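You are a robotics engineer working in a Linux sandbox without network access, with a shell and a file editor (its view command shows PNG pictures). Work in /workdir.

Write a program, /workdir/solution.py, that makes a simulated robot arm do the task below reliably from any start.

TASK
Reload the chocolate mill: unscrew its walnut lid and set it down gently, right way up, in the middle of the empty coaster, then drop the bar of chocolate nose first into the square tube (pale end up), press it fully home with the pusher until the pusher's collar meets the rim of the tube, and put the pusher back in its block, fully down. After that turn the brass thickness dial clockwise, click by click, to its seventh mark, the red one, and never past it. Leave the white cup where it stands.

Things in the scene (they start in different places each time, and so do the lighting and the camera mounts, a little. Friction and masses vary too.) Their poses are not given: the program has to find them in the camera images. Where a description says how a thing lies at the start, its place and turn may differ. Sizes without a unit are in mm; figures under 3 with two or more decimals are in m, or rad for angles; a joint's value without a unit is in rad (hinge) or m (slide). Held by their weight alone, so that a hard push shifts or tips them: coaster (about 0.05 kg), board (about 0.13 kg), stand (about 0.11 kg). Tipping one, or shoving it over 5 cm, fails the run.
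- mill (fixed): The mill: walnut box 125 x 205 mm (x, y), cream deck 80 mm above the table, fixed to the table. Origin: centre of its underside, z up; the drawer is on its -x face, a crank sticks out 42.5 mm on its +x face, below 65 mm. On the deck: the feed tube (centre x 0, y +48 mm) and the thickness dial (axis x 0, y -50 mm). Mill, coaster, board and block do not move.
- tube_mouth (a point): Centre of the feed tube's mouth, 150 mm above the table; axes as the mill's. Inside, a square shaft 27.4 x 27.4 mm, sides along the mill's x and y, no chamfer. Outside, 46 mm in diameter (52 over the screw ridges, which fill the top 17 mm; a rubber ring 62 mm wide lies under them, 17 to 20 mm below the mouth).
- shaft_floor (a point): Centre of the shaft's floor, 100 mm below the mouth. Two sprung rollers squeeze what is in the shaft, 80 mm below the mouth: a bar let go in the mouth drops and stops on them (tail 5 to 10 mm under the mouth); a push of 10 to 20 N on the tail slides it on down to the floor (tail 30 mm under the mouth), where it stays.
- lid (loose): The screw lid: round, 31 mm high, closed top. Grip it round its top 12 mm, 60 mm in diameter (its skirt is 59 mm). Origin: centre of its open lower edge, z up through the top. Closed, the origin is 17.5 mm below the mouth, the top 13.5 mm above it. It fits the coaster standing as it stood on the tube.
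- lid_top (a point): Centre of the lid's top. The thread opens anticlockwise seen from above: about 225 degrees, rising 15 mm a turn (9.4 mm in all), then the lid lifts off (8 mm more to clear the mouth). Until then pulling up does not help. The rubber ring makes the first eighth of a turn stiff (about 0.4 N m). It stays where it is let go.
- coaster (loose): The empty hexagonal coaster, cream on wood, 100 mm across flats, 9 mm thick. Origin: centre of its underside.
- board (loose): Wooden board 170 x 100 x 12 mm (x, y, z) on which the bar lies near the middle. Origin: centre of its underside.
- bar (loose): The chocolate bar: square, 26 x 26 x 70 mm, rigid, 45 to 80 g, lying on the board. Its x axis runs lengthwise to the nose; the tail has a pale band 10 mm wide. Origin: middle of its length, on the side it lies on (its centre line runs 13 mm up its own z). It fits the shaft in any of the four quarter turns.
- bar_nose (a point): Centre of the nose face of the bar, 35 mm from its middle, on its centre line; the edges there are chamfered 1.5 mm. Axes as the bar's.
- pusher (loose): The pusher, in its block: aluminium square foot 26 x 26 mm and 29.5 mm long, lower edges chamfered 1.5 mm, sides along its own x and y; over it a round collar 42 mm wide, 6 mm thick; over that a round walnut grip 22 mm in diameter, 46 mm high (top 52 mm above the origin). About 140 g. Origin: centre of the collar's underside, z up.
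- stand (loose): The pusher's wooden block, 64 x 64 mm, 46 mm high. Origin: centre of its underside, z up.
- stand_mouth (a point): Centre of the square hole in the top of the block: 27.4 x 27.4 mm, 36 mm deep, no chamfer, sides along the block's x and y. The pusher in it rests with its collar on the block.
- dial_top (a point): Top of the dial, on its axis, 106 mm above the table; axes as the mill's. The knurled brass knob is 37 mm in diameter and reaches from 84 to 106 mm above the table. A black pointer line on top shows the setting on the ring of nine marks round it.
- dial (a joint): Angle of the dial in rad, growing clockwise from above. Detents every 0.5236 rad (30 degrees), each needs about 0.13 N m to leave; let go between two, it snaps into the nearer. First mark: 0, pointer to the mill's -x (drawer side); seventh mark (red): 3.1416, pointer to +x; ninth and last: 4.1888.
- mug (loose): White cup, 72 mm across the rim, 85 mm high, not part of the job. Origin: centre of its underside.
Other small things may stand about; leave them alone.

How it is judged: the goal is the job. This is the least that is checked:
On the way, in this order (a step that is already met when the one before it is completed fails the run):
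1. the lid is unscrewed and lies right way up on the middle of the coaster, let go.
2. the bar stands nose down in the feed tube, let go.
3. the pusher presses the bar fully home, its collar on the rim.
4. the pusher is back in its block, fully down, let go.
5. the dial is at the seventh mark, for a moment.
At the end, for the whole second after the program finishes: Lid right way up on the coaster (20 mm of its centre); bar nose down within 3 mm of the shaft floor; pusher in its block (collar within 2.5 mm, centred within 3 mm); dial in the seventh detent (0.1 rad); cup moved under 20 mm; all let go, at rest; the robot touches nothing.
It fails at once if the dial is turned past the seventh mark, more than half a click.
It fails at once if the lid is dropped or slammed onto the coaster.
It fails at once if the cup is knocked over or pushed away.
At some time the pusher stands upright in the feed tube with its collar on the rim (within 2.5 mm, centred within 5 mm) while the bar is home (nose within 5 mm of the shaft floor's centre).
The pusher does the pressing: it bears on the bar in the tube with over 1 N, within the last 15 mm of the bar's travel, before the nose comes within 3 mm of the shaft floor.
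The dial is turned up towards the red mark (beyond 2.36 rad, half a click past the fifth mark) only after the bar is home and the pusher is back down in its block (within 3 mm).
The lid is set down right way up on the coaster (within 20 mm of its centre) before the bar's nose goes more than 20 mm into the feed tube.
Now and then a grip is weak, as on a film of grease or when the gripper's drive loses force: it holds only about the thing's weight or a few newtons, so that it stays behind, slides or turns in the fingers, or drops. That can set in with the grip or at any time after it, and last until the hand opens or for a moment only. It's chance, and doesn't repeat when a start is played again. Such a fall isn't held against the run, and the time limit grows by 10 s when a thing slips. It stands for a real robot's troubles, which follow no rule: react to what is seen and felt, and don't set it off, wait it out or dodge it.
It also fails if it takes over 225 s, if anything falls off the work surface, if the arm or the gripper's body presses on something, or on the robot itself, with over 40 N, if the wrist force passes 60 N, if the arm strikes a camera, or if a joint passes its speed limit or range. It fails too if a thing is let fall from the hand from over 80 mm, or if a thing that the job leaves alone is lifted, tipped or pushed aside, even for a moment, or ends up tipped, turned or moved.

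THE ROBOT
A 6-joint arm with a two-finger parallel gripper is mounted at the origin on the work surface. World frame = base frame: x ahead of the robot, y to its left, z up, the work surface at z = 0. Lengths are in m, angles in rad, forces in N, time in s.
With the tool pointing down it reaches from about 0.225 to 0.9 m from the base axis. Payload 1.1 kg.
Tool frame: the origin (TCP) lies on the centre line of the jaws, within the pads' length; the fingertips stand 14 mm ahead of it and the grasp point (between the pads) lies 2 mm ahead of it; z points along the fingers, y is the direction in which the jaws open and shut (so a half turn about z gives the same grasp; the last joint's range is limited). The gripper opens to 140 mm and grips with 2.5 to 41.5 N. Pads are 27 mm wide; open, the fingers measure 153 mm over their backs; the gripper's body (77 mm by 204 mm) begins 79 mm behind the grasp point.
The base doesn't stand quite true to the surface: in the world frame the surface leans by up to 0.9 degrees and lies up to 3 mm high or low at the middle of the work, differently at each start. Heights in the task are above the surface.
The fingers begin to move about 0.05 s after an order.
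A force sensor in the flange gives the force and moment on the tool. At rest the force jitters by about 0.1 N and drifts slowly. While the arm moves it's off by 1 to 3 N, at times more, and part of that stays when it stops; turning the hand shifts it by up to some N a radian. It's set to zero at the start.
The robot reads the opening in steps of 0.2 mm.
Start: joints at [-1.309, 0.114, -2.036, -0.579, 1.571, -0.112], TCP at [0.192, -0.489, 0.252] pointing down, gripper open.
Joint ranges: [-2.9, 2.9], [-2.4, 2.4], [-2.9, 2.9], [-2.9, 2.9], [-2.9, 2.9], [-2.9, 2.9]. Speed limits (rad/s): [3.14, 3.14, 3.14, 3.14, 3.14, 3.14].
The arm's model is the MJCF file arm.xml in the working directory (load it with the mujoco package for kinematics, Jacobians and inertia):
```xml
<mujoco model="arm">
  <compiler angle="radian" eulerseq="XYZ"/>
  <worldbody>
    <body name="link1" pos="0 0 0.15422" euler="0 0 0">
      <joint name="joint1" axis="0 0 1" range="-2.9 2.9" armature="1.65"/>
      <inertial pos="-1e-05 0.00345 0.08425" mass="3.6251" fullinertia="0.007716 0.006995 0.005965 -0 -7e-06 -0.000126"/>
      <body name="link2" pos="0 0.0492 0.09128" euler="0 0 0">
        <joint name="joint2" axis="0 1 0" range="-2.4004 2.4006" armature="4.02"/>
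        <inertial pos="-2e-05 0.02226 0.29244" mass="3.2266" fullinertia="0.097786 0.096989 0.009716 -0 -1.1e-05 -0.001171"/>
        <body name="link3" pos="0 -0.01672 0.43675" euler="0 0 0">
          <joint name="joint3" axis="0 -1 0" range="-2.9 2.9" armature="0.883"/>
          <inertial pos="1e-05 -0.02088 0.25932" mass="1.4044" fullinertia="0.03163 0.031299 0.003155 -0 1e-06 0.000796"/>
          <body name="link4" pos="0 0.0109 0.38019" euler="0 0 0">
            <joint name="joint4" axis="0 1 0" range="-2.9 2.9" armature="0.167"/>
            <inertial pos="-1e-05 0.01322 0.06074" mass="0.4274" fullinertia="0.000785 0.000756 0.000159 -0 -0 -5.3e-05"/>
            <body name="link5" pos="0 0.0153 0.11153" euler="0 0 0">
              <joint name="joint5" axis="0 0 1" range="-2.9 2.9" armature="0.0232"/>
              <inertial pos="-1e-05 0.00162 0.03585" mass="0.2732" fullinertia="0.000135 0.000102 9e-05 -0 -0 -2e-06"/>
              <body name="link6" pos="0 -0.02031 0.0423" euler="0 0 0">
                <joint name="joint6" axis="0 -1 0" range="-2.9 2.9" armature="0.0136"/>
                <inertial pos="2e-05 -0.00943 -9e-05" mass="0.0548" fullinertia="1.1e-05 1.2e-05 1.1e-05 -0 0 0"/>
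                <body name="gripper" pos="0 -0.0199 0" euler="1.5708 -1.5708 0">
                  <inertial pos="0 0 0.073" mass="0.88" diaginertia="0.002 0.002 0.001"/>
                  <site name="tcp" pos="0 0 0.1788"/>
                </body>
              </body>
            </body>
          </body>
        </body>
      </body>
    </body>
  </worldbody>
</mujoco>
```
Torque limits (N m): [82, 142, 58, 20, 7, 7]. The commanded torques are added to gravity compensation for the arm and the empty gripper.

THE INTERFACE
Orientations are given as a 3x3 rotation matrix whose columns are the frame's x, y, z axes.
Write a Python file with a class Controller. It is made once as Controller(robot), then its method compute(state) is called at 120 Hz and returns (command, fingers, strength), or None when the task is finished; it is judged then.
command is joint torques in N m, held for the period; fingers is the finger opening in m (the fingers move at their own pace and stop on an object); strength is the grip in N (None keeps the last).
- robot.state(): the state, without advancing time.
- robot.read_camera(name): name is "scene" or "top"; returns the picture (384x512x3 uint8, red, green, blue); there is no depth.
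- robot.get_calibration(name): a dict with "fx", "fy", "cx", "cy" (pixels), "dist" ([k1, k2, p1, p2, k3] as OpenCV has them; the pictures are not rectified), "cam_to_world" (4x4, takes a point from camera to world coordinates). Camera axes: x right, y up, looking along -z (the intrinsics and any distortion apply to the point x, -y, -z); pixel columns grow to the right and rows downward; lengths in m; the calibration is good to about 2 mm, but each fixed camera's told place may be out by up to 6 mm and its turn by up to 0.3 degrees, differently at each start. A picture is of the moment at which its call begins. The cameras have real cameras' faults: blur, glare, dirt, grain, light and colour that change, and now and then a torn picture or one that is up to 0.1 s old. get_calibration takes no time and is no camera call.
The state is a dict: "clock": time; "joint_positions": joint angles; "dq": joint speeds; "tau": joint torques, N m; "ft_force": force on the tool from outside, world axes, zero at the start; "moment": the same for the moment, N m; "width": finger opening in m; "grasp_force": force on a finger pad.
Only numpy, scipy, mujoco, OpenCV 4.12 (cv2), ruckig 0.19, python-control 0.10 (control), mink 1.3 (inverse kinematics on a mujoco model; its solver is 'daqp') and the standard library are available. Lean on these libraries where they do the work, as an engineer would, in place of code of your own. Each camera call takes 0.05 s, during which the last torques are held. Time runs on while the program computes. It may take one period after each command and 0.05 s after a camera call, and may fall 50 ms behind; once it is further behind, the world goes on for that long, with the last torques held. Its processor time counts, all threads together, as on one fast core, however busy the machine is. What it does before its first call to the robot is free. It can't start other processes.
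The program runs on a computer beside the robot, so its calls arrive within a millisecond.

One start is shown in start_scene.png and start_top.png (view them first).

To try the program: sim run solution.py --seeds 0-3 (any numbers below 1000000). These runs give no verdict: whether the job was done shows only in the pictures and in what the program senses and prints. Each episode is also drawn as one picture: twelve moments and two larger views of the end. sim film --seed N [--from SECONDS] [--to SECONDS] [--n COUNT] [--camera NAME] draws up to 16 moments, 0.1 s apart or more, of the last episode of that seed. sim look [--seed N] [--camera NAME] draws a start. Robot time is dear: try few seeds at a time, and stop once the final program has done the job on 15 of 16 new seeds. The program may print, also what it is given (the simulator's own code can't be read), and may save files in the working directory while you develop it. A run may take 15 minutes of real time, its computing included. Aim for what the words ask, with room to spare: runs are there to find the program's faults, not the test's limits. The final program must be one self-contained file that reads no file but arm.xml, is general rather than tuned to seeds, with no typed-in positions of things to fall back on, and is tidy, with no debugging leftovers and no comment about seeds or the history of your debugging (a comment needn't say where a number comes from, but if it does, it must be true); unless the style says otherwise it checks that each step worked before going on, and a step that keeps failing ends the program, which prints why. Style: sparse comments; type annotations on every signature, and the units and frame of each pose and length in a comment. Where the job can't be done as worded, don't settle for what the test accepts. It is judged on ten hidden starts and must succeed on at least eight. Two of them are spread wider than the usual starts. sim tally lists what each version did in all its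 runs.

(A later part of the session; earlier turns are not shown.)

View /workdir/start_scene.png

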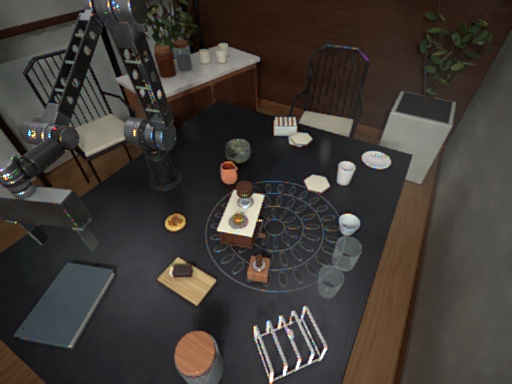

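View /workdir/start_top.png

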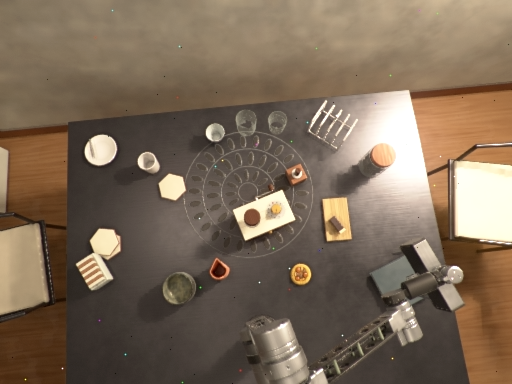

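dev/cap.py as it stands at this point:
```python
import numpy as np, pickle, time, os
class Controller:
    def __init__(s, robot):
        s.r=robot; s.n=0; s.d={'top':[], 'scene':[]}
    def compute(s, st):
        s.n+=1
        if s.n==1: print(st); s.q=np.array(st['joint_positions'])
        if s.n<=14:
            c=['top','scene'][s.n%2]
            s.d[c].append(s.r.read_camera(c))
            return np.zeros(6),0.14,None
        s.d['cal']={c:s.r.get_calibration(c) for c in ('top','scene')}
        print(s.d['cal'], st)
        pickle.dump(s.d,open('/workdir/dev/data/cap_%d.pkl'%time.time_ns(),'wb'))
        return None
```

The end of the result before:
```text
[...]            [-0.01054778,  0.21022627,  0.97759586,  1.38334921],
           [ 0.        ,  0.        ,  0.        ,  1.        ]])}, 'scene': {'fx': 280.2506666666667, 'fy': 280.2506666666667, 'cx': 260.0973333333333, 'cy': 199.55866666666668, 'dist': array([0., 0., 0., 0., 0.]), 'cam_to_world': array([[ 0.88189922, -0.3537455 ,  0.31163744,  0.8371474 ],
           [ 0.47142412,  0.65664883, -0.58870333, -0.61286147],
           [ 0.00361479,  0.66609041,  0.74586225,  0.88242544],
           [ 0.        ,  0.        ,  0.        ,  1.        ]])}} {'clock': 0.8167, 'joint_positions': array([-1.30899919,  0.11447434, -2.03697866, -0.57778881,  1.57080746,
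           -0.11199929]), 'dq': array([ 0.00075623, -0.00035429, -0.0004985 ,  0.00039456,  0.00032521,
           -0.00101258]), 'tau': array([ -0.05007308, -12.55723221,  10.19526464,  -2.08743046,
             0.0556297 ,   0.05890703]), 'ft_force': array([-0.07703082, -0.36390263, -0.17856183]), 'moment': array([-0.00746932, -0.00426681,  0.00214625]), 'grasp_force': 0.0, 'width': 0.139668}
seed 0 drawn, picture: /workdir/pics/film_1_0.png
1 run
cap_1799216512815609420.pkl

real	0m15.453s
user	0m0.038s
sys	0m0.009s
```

```bash
cd /workdir; sed -i '/print(/d' dev/cap.py; sed -i 's/^        s.n+=1/        s.n+=1/' dev/cap.py; time sim run dev/cap.py --seeds 1-19 | grep -c ran; i=0; for f in $(ls dev/data/cap_*); do mv $f dev/data/s$i.pkl; i=$((i+1)); done; ls dev/data
```

View /workdir/pics/film_1_0.png

```text
19
s0.pkl
s1.pkl
s10.pkl
s11.pkl
s12.pkl
s13.pkl
s14.pkl
s15.pkl
s16.pkl
s17.pkl
s18.pkl
s19.pkl
s2.pkl
s3.pkl
s4.pkl
s5.pkl
s6.pkl
s7.pkl
s8.pkl
s9.pkl

real	1m37.051s
user	0m0.032s
sys	0m0.017s
```

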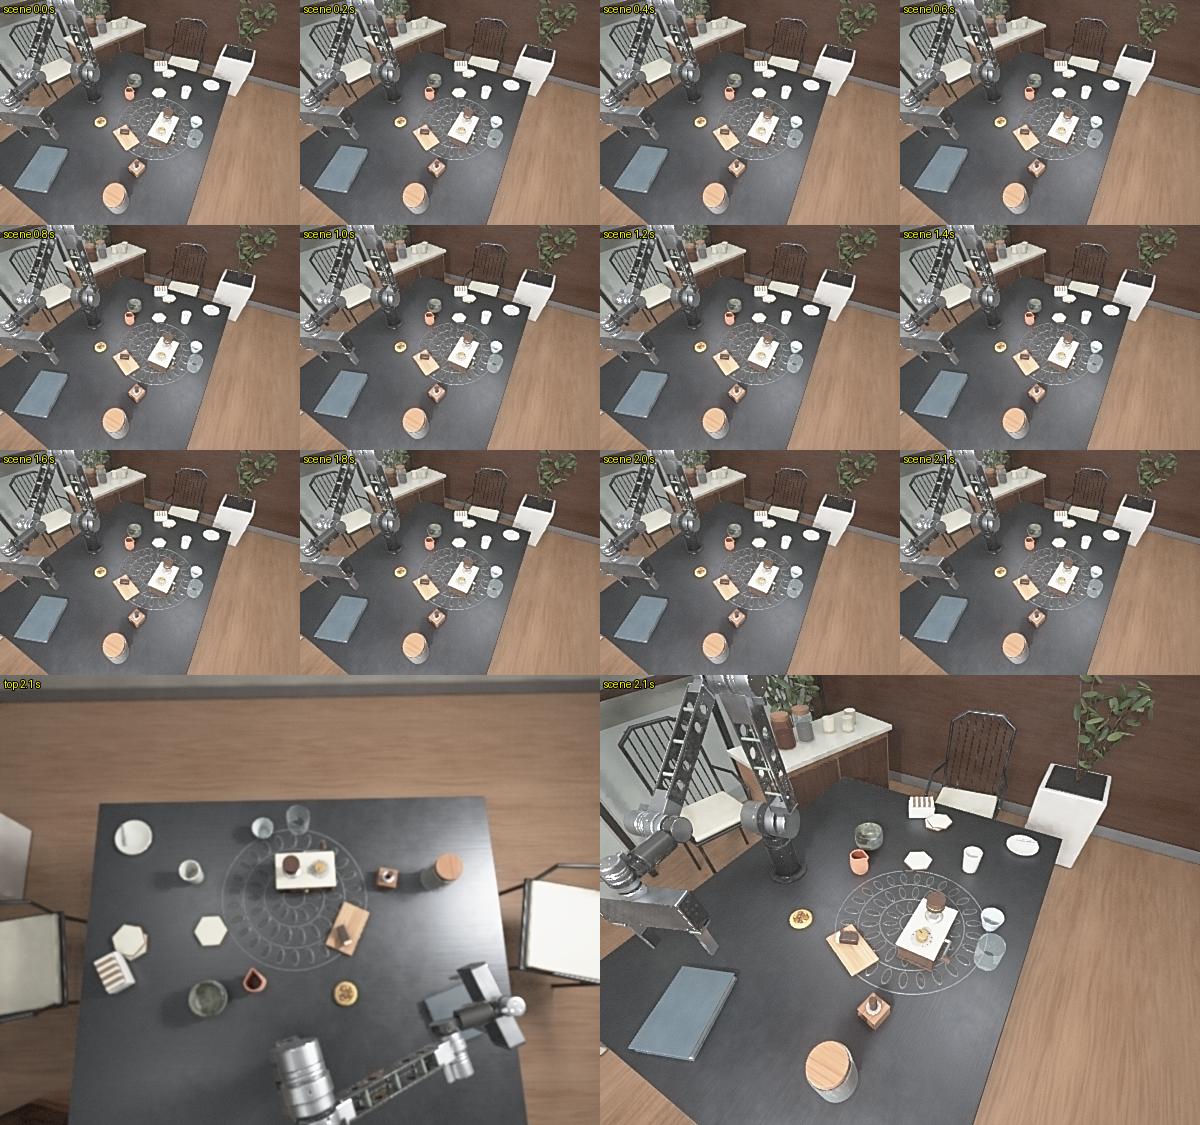

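```bash
cd /workdir/dev; cat > v.py <<'E'
import numpy as np, cv2, pickle
def load(i): return pickle.load(open(f'/workdir/dev/data/s{i}.pkl','rb'))
def proj(cal,P):
    T=cal['cam_to_world']; p=(P-T[:3,3])@T[:3,:3]
    x=p[...,0]/-p[...,2]; y=p[...,1]/p[...,2]
    k1,k2,p1,p2,k3=cal['dist']; r=x*x+y*y; f=1+r*(k1+r*(k2+r*k3))
    return np.stack([cal['fx']*(x*f+2*p1*x*y+p2*(r+2*x*x))+cal['cx'], cal['fy']*(y*f+p1*(r+2*y*y)+2*p2*x*y)+cal['cy']],-1)
def ortho(im,cal,z,x0,x1,y0,y1,res):
    X,Y=np.meshgrid(np.arange(x1,x0,-res),np.arange(y1,y0,-res),indexing='ij')
    uv=proj(cal,np.stack([X,Y,X*0+z],-1)).astype(np.float32)
    return cv2.remap(im,uv[...,0],uv[...,1],cv2.INTER_CUBIC)
if __name__=='__main__':
  for k in range(2):
    t=[]
    for i in range(10*k,10*k+10):
        d=load(i); im=np.median(d['top'],0).astype(np.uint8)
        o=ortho(im,d['cal']['top'],0.01,0.2,0.85,-0.55,0.55,0.0016)
        cv2.putText(o,str(i),(5,20),0,0.7,(255,255,0),2); t.append(o)
    t+= [t[0]*0]*2
    cv2.imwrite(f'o{k}.png',np.vstack([np.hstack(t[j:j+3]) for j in range(0,12,3)])[...,::-1])
E
python3 v.py
```

View /workdir/dev/o0.png

View /workdir/dev/o1.png

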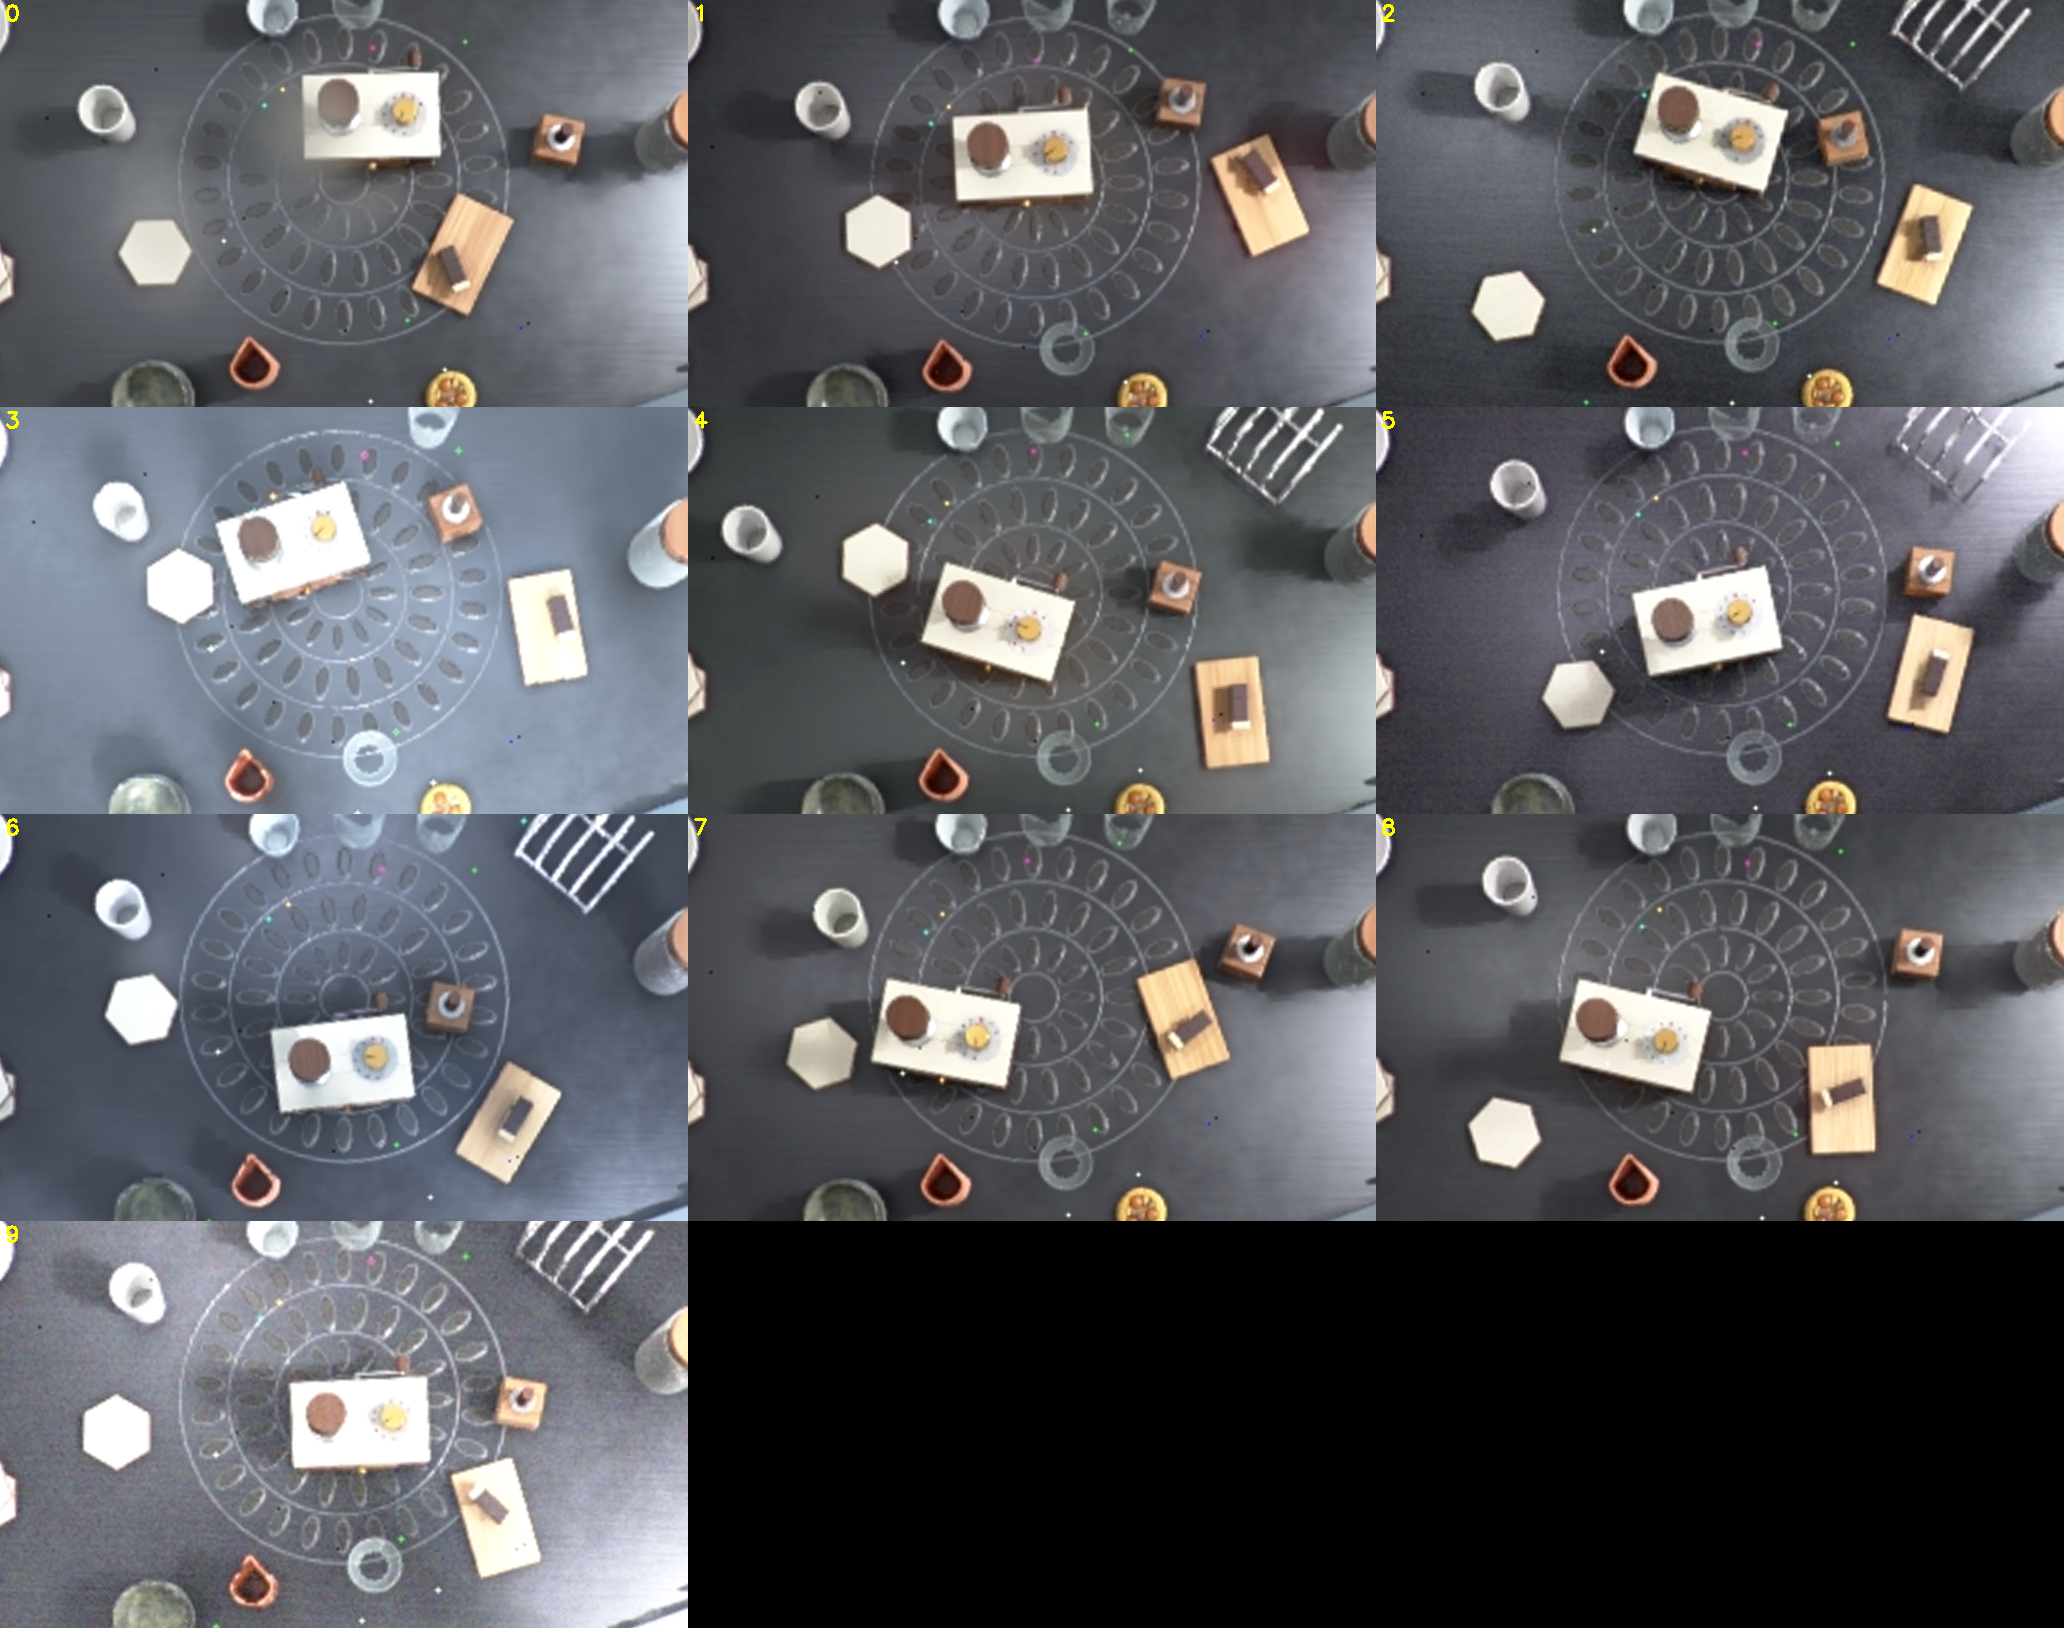

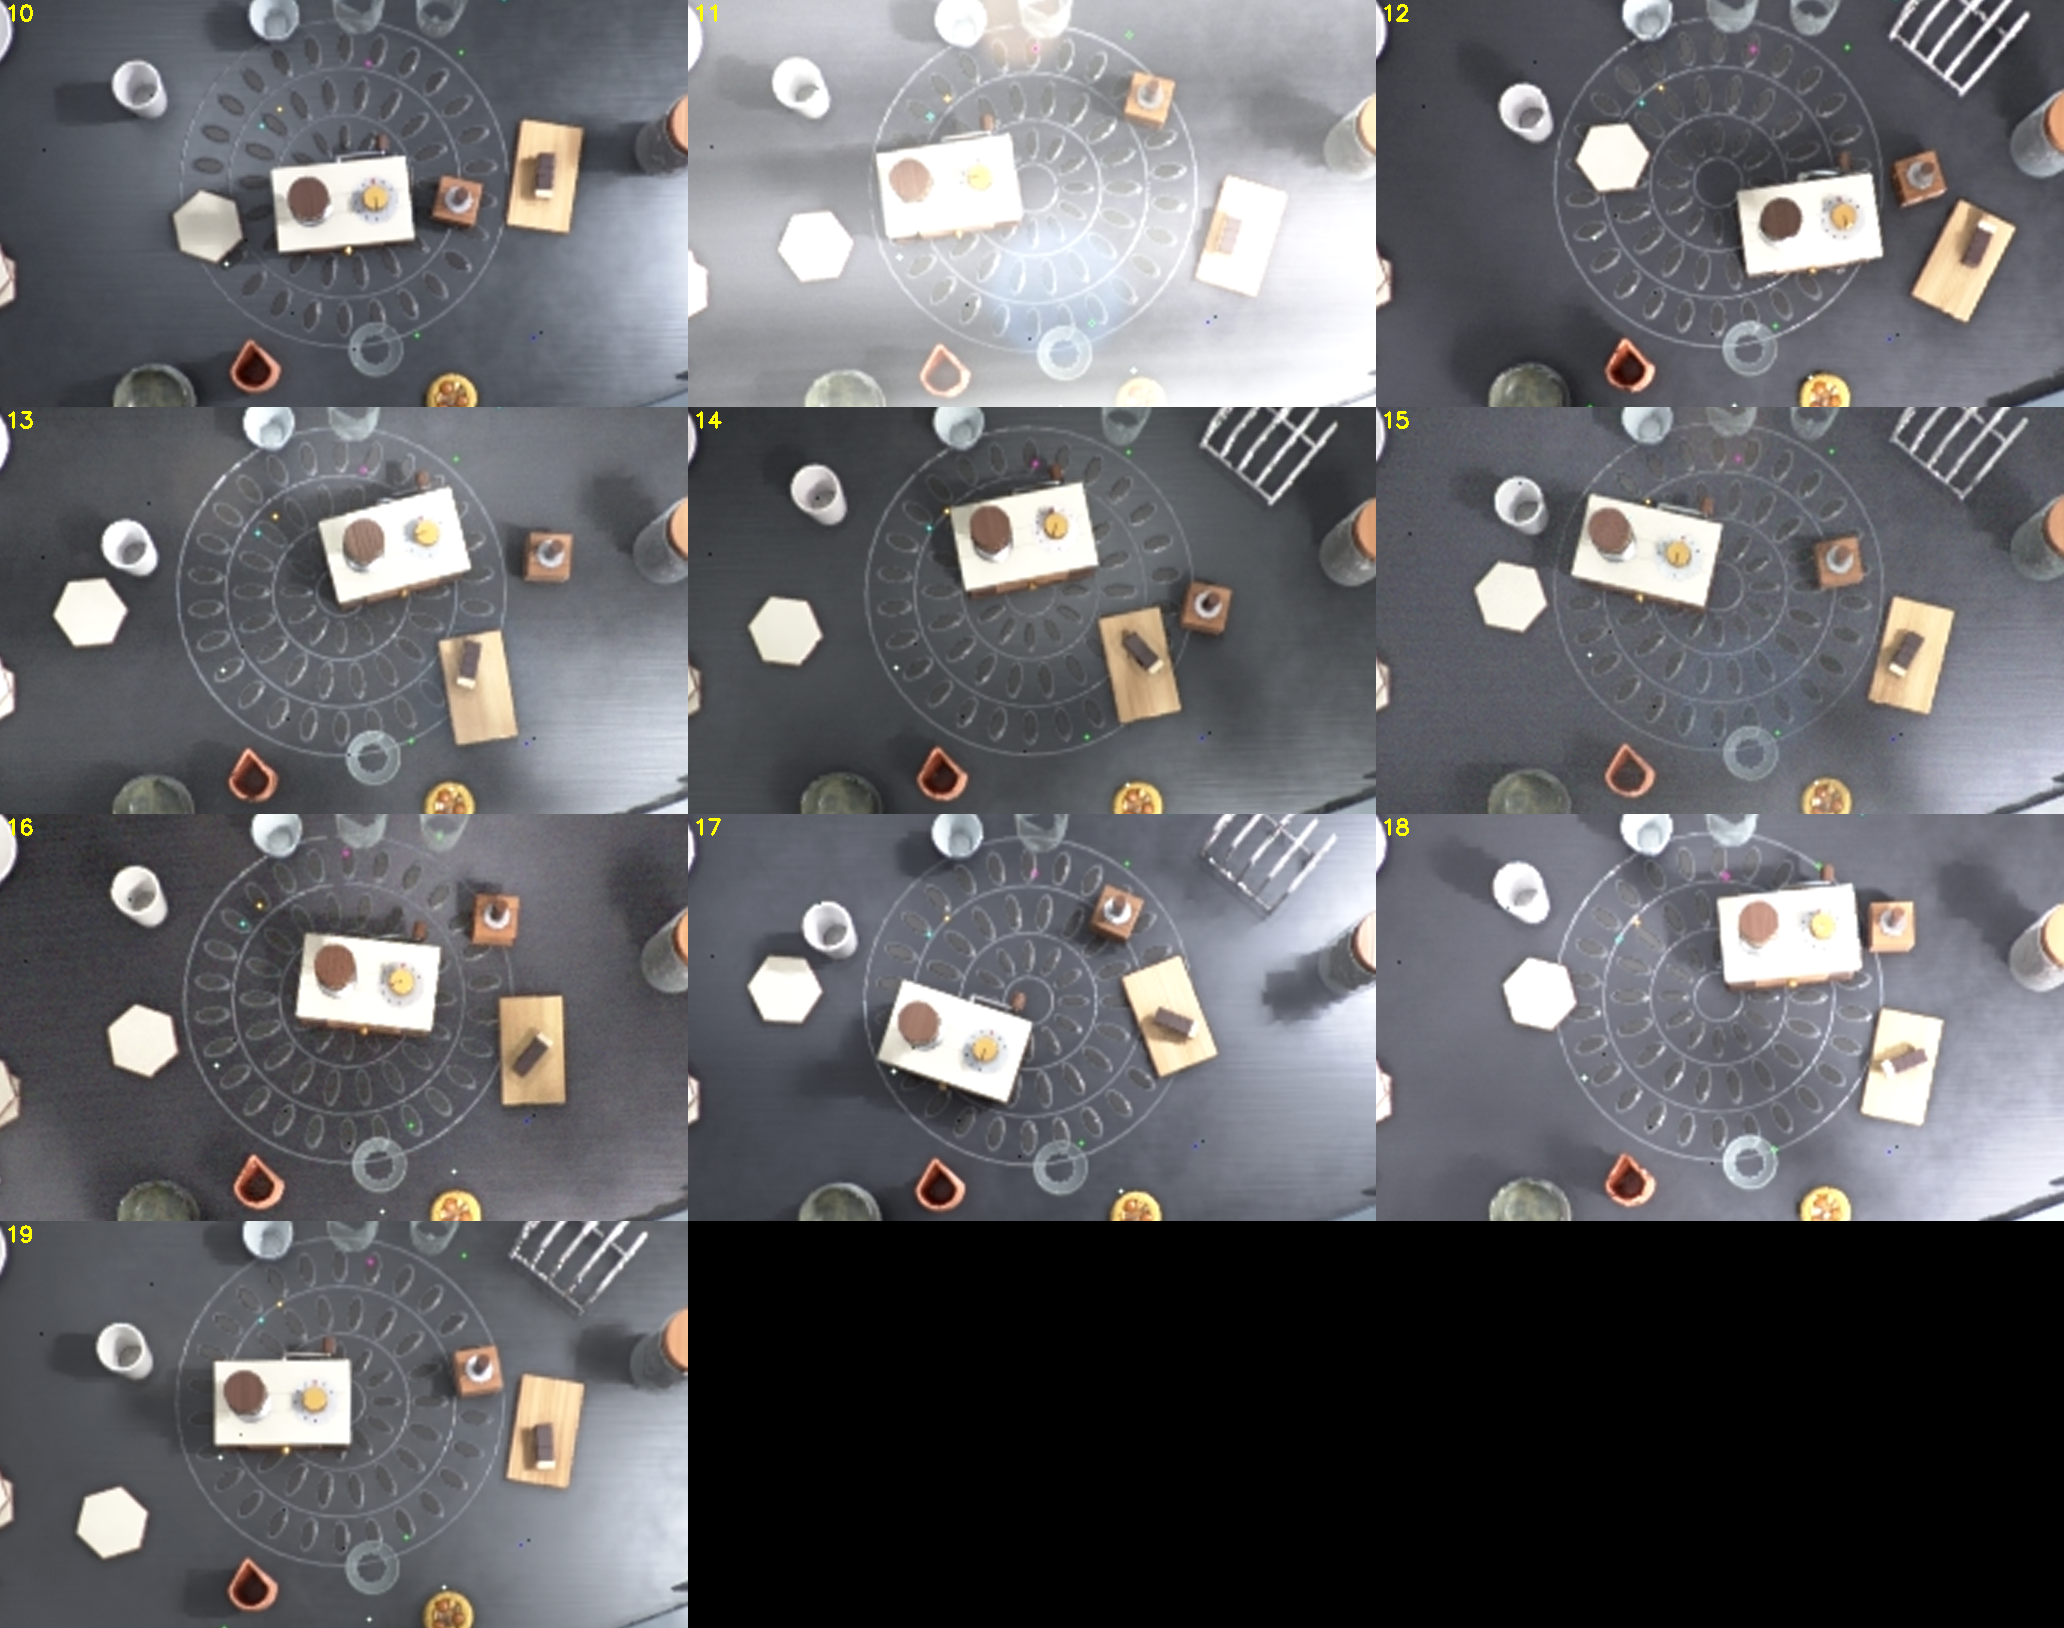

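```bash
cd /workdir/dev; cat > v2.py <<'E'
from v import *
t=[]
for i in (0,3,6,11,12,16):
    d=load(i); r=[]
    for c,(x0,x1,y0,y1) in (('top',(200,365,135,250)),('scene',(150,315,185,300))):
        im=np.median(d[c],0).astype(np.uint8)
        if c=='scene': x0,x1,y0,y1=170,335,170,310
        else: y0,y1=125,265
        r.append(cv2.resize(im[y0:y1,x0:x1],None,fx=5,fy=5,interpolation=cv2.INTER_CUBIC))
    t.append(np.hstack(r))
cv2.imwrite('z0.png',np.vstack(t[:3])[...,::-1]);cv2.imwrite('z1.png',np.vstack(t[3:])[...,::-1])
for i in range(20):
    d=load(i); print(i,[np.round(np.mean(a),0) for a in d['top']],[np.round(np.mean(a),0) for a in d['scene']], np.std(np.array(d['top'],float),0).mean().round(1), d['cal']['top']['cam_to_world'][:3,3].round(3), d['cal']['scene']['cam_to_world'][:3,3].round(3))
E
python3 v2.py | sed 's/np.float64//g'
```

View /workdir/dev/z0.png

View /workdir/dev/z1.png

```text
0 [(116.0), (116.0), (116.0), (116.0), (116.0), (116.0), (119.0)] [(117.0), (106.0), (114.0), (106.0), (106.0), (101.0), (107.0)] 1.1 [ 0.257 -0.028  1.383] [ 0.837 -0.613  0.882]
1 [(111.0), (110.0), (110.0), (110.0), (110.0), (110.0), (110.0)] [(128.0), (128.0), (100.0), (104.0), (128.0), (127.0), (133.0)] 1.3 [ 0.242 -0.012  1.402] [ 0.842 -0.619  0.872]
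2 [(100.0), (98.0), (103.0), (100.0), (101.0), (100.0), (99.0)] [(76.0), (116.0), (101.0), (117.0), (100.0), (100.0), (82.0)] 4.9 [ 0.247 -0.004  1.406] [ 0.854 -0.608  0.865]
3 [(181.0), (181.0), (179.0), (181.0), (181.0), (181.0), (177.0)] [(101.0), (85.0), (88.0), (93.0), (97.0), (101.0), (93.0)] 1.6 [ 0.256 -0.005  1.405] [ 0.85  -0.626  0.843]
4 [(113.0), (113.0), (113.0), (109.0), (120.0), (113.0), (111.0)] [(85.0), (109.0), (80.0), (79.0), (76.0), (64.0), (87.0)] 4.0 [ 0.252 -0.015  1.411] [ 0.861 -0.587  0.873]
5 [(96.0), (97.0), (97.0), (98.0), (97.0), (95.0), (94.0)] [(149.0), (116.0), (134.0), (120.0), (107.0), (120.0), (120.0)] 5.6 [ 0.291 -0.024  1.4  ] [ 0.848 -0.614  0.875]
6 [(139.0), (135.0), (140.0), (137.0), (139.0), (139.0), (139.0)] [(83.0), (105.0), (103.0), (113.0), (93.0), (107.0), (133.0)] 1.7 [ 0.249 -0.012  1.392] [ 0.843 -0.629  0.862]
7 [(107.0), (107.0), (107.0), (110.0), (107.0), (107.0), (108.0)] [(47.0), (53.0), (47.0), (47.0), (47.0), (48.0), (86.0)] 1.3 [ 0.226 -0.032  1.385] [ 0.825 -0.633  0.842]
8 [(89.0), (89.0), (89.0), (89.0), (91.0), (88.0), (88.0)] [(168.0), (142.0), (142.0), (142.0), (160.0), (142.0), (130.0)] 3.3 [0.278 0.004 1.399] [ 0.875 -0.605  0.844]
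9 [(154.0), (153.0), (155.0), (155.0), (159.0), (158.0), (156.0)] [(149.0), (124.0), (125.0), (108.0), (124.0), (124.0), (124.0)] 8.1 [2.630e-01 1.000e-03 1.408e+00] [ 0.853 -0.594  0.857]
10 [(111.0), (111.0), (111.0), (111.0), (112.0), (112.0), (111.0)] [(111.0), (98.0), (98.0), (103.0), (130.0), (98.0), (98.0)] 1.3 [ 0.29  -0.024  1.416] [ 0.849 -0.605  0.864]
11 [(200.0), (201.0), (197.0), (204.0), (201.0), (200.0), (201.0)] [(64.0), (92.0), (75.0), (68.0), (78.0), (75.0), (75.0)] 10.8 [ 0.238 -0.007  1.408] [ 0.827 -0.585  0.872]
12 [(128.0), (130.0), (128.0), (127.0), (127.0), (128.0), (128.0)] [(130.0), (130.0), (130.0), (130.0), (130.0), (130.0), (130.0)] 1.9 [0.245 0.011 1.393] [ 0.835 -0.593  0.889]
13 [(143.0), (141.0), (147.0), (144.0), (144.0), (140.0), (142.0)] [(107.0), (114.0), (112.0), (115.0), (113.0), (113.0), (115.0)] 8.6 [2.600e-01 1.000e-03 1.397e+00] [ 0.85  -0.611  0.87 ]
14 [(110.0), (113.0), (107.0), (110.0), (110.0), (110.0), (110.0)] [(61.0), (60.0), (60.0), (60.0), (70.0), (48.0), (62.0)] 1.9 [ 0.242 -0.018  1.404] [ 0.837 -0.64   0.848]
15 [(129.0), (129.0), (129.0), (129.0), (129.0), (129.0), (129.0)] [(138.0), (113.0), (128.0), (128.0), (107.0), (128.0), (128.0)] 4.9 [ 0.285 -0.015  1.411] [ 0.869 -0.608  0.869]
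16 [(117.0), (115.0), (116.0), (118.0), (116.0), (116.0), (117.0)] [(88.0), (98.0), (88.0), (66.0), (88.0), (88.0), (90.0)] 5.1 [ 0.253 -0.02   1.407] [ 0.863 -0.604  0.863]
17 [(126.0), (125.0), (128.0), (126.0), (126.0), (126.0), (125.0)] [(97.0), (77.0), (97.0), (91.0), (86.0), (102.0), (97.0)] 2.4 [ 0.272 -0.011  1.392] [ 0.847 -0.631  0.865]
18 [(176.0), (176.0), (178.0), (178.0), (176.0), (176.0), (176.0)] [(77.0), (63.0), (85.0), (78.0), (79.0), (77.0), (72.0)] 1.2 [ 0.242 -0.027  1.404] [ 0.839 -0.604  0.855]
19 [(116.0), (112.0), (117.0), (116.0), (115.0), (118.0), (116.0)] [(126.0), (134.0), (139.0), (148.0), (127.0), (124.0), (127.0)] 1.7 [ 0.26  -0.024  1.399] [ 0.858 -0.618  0.859]
```

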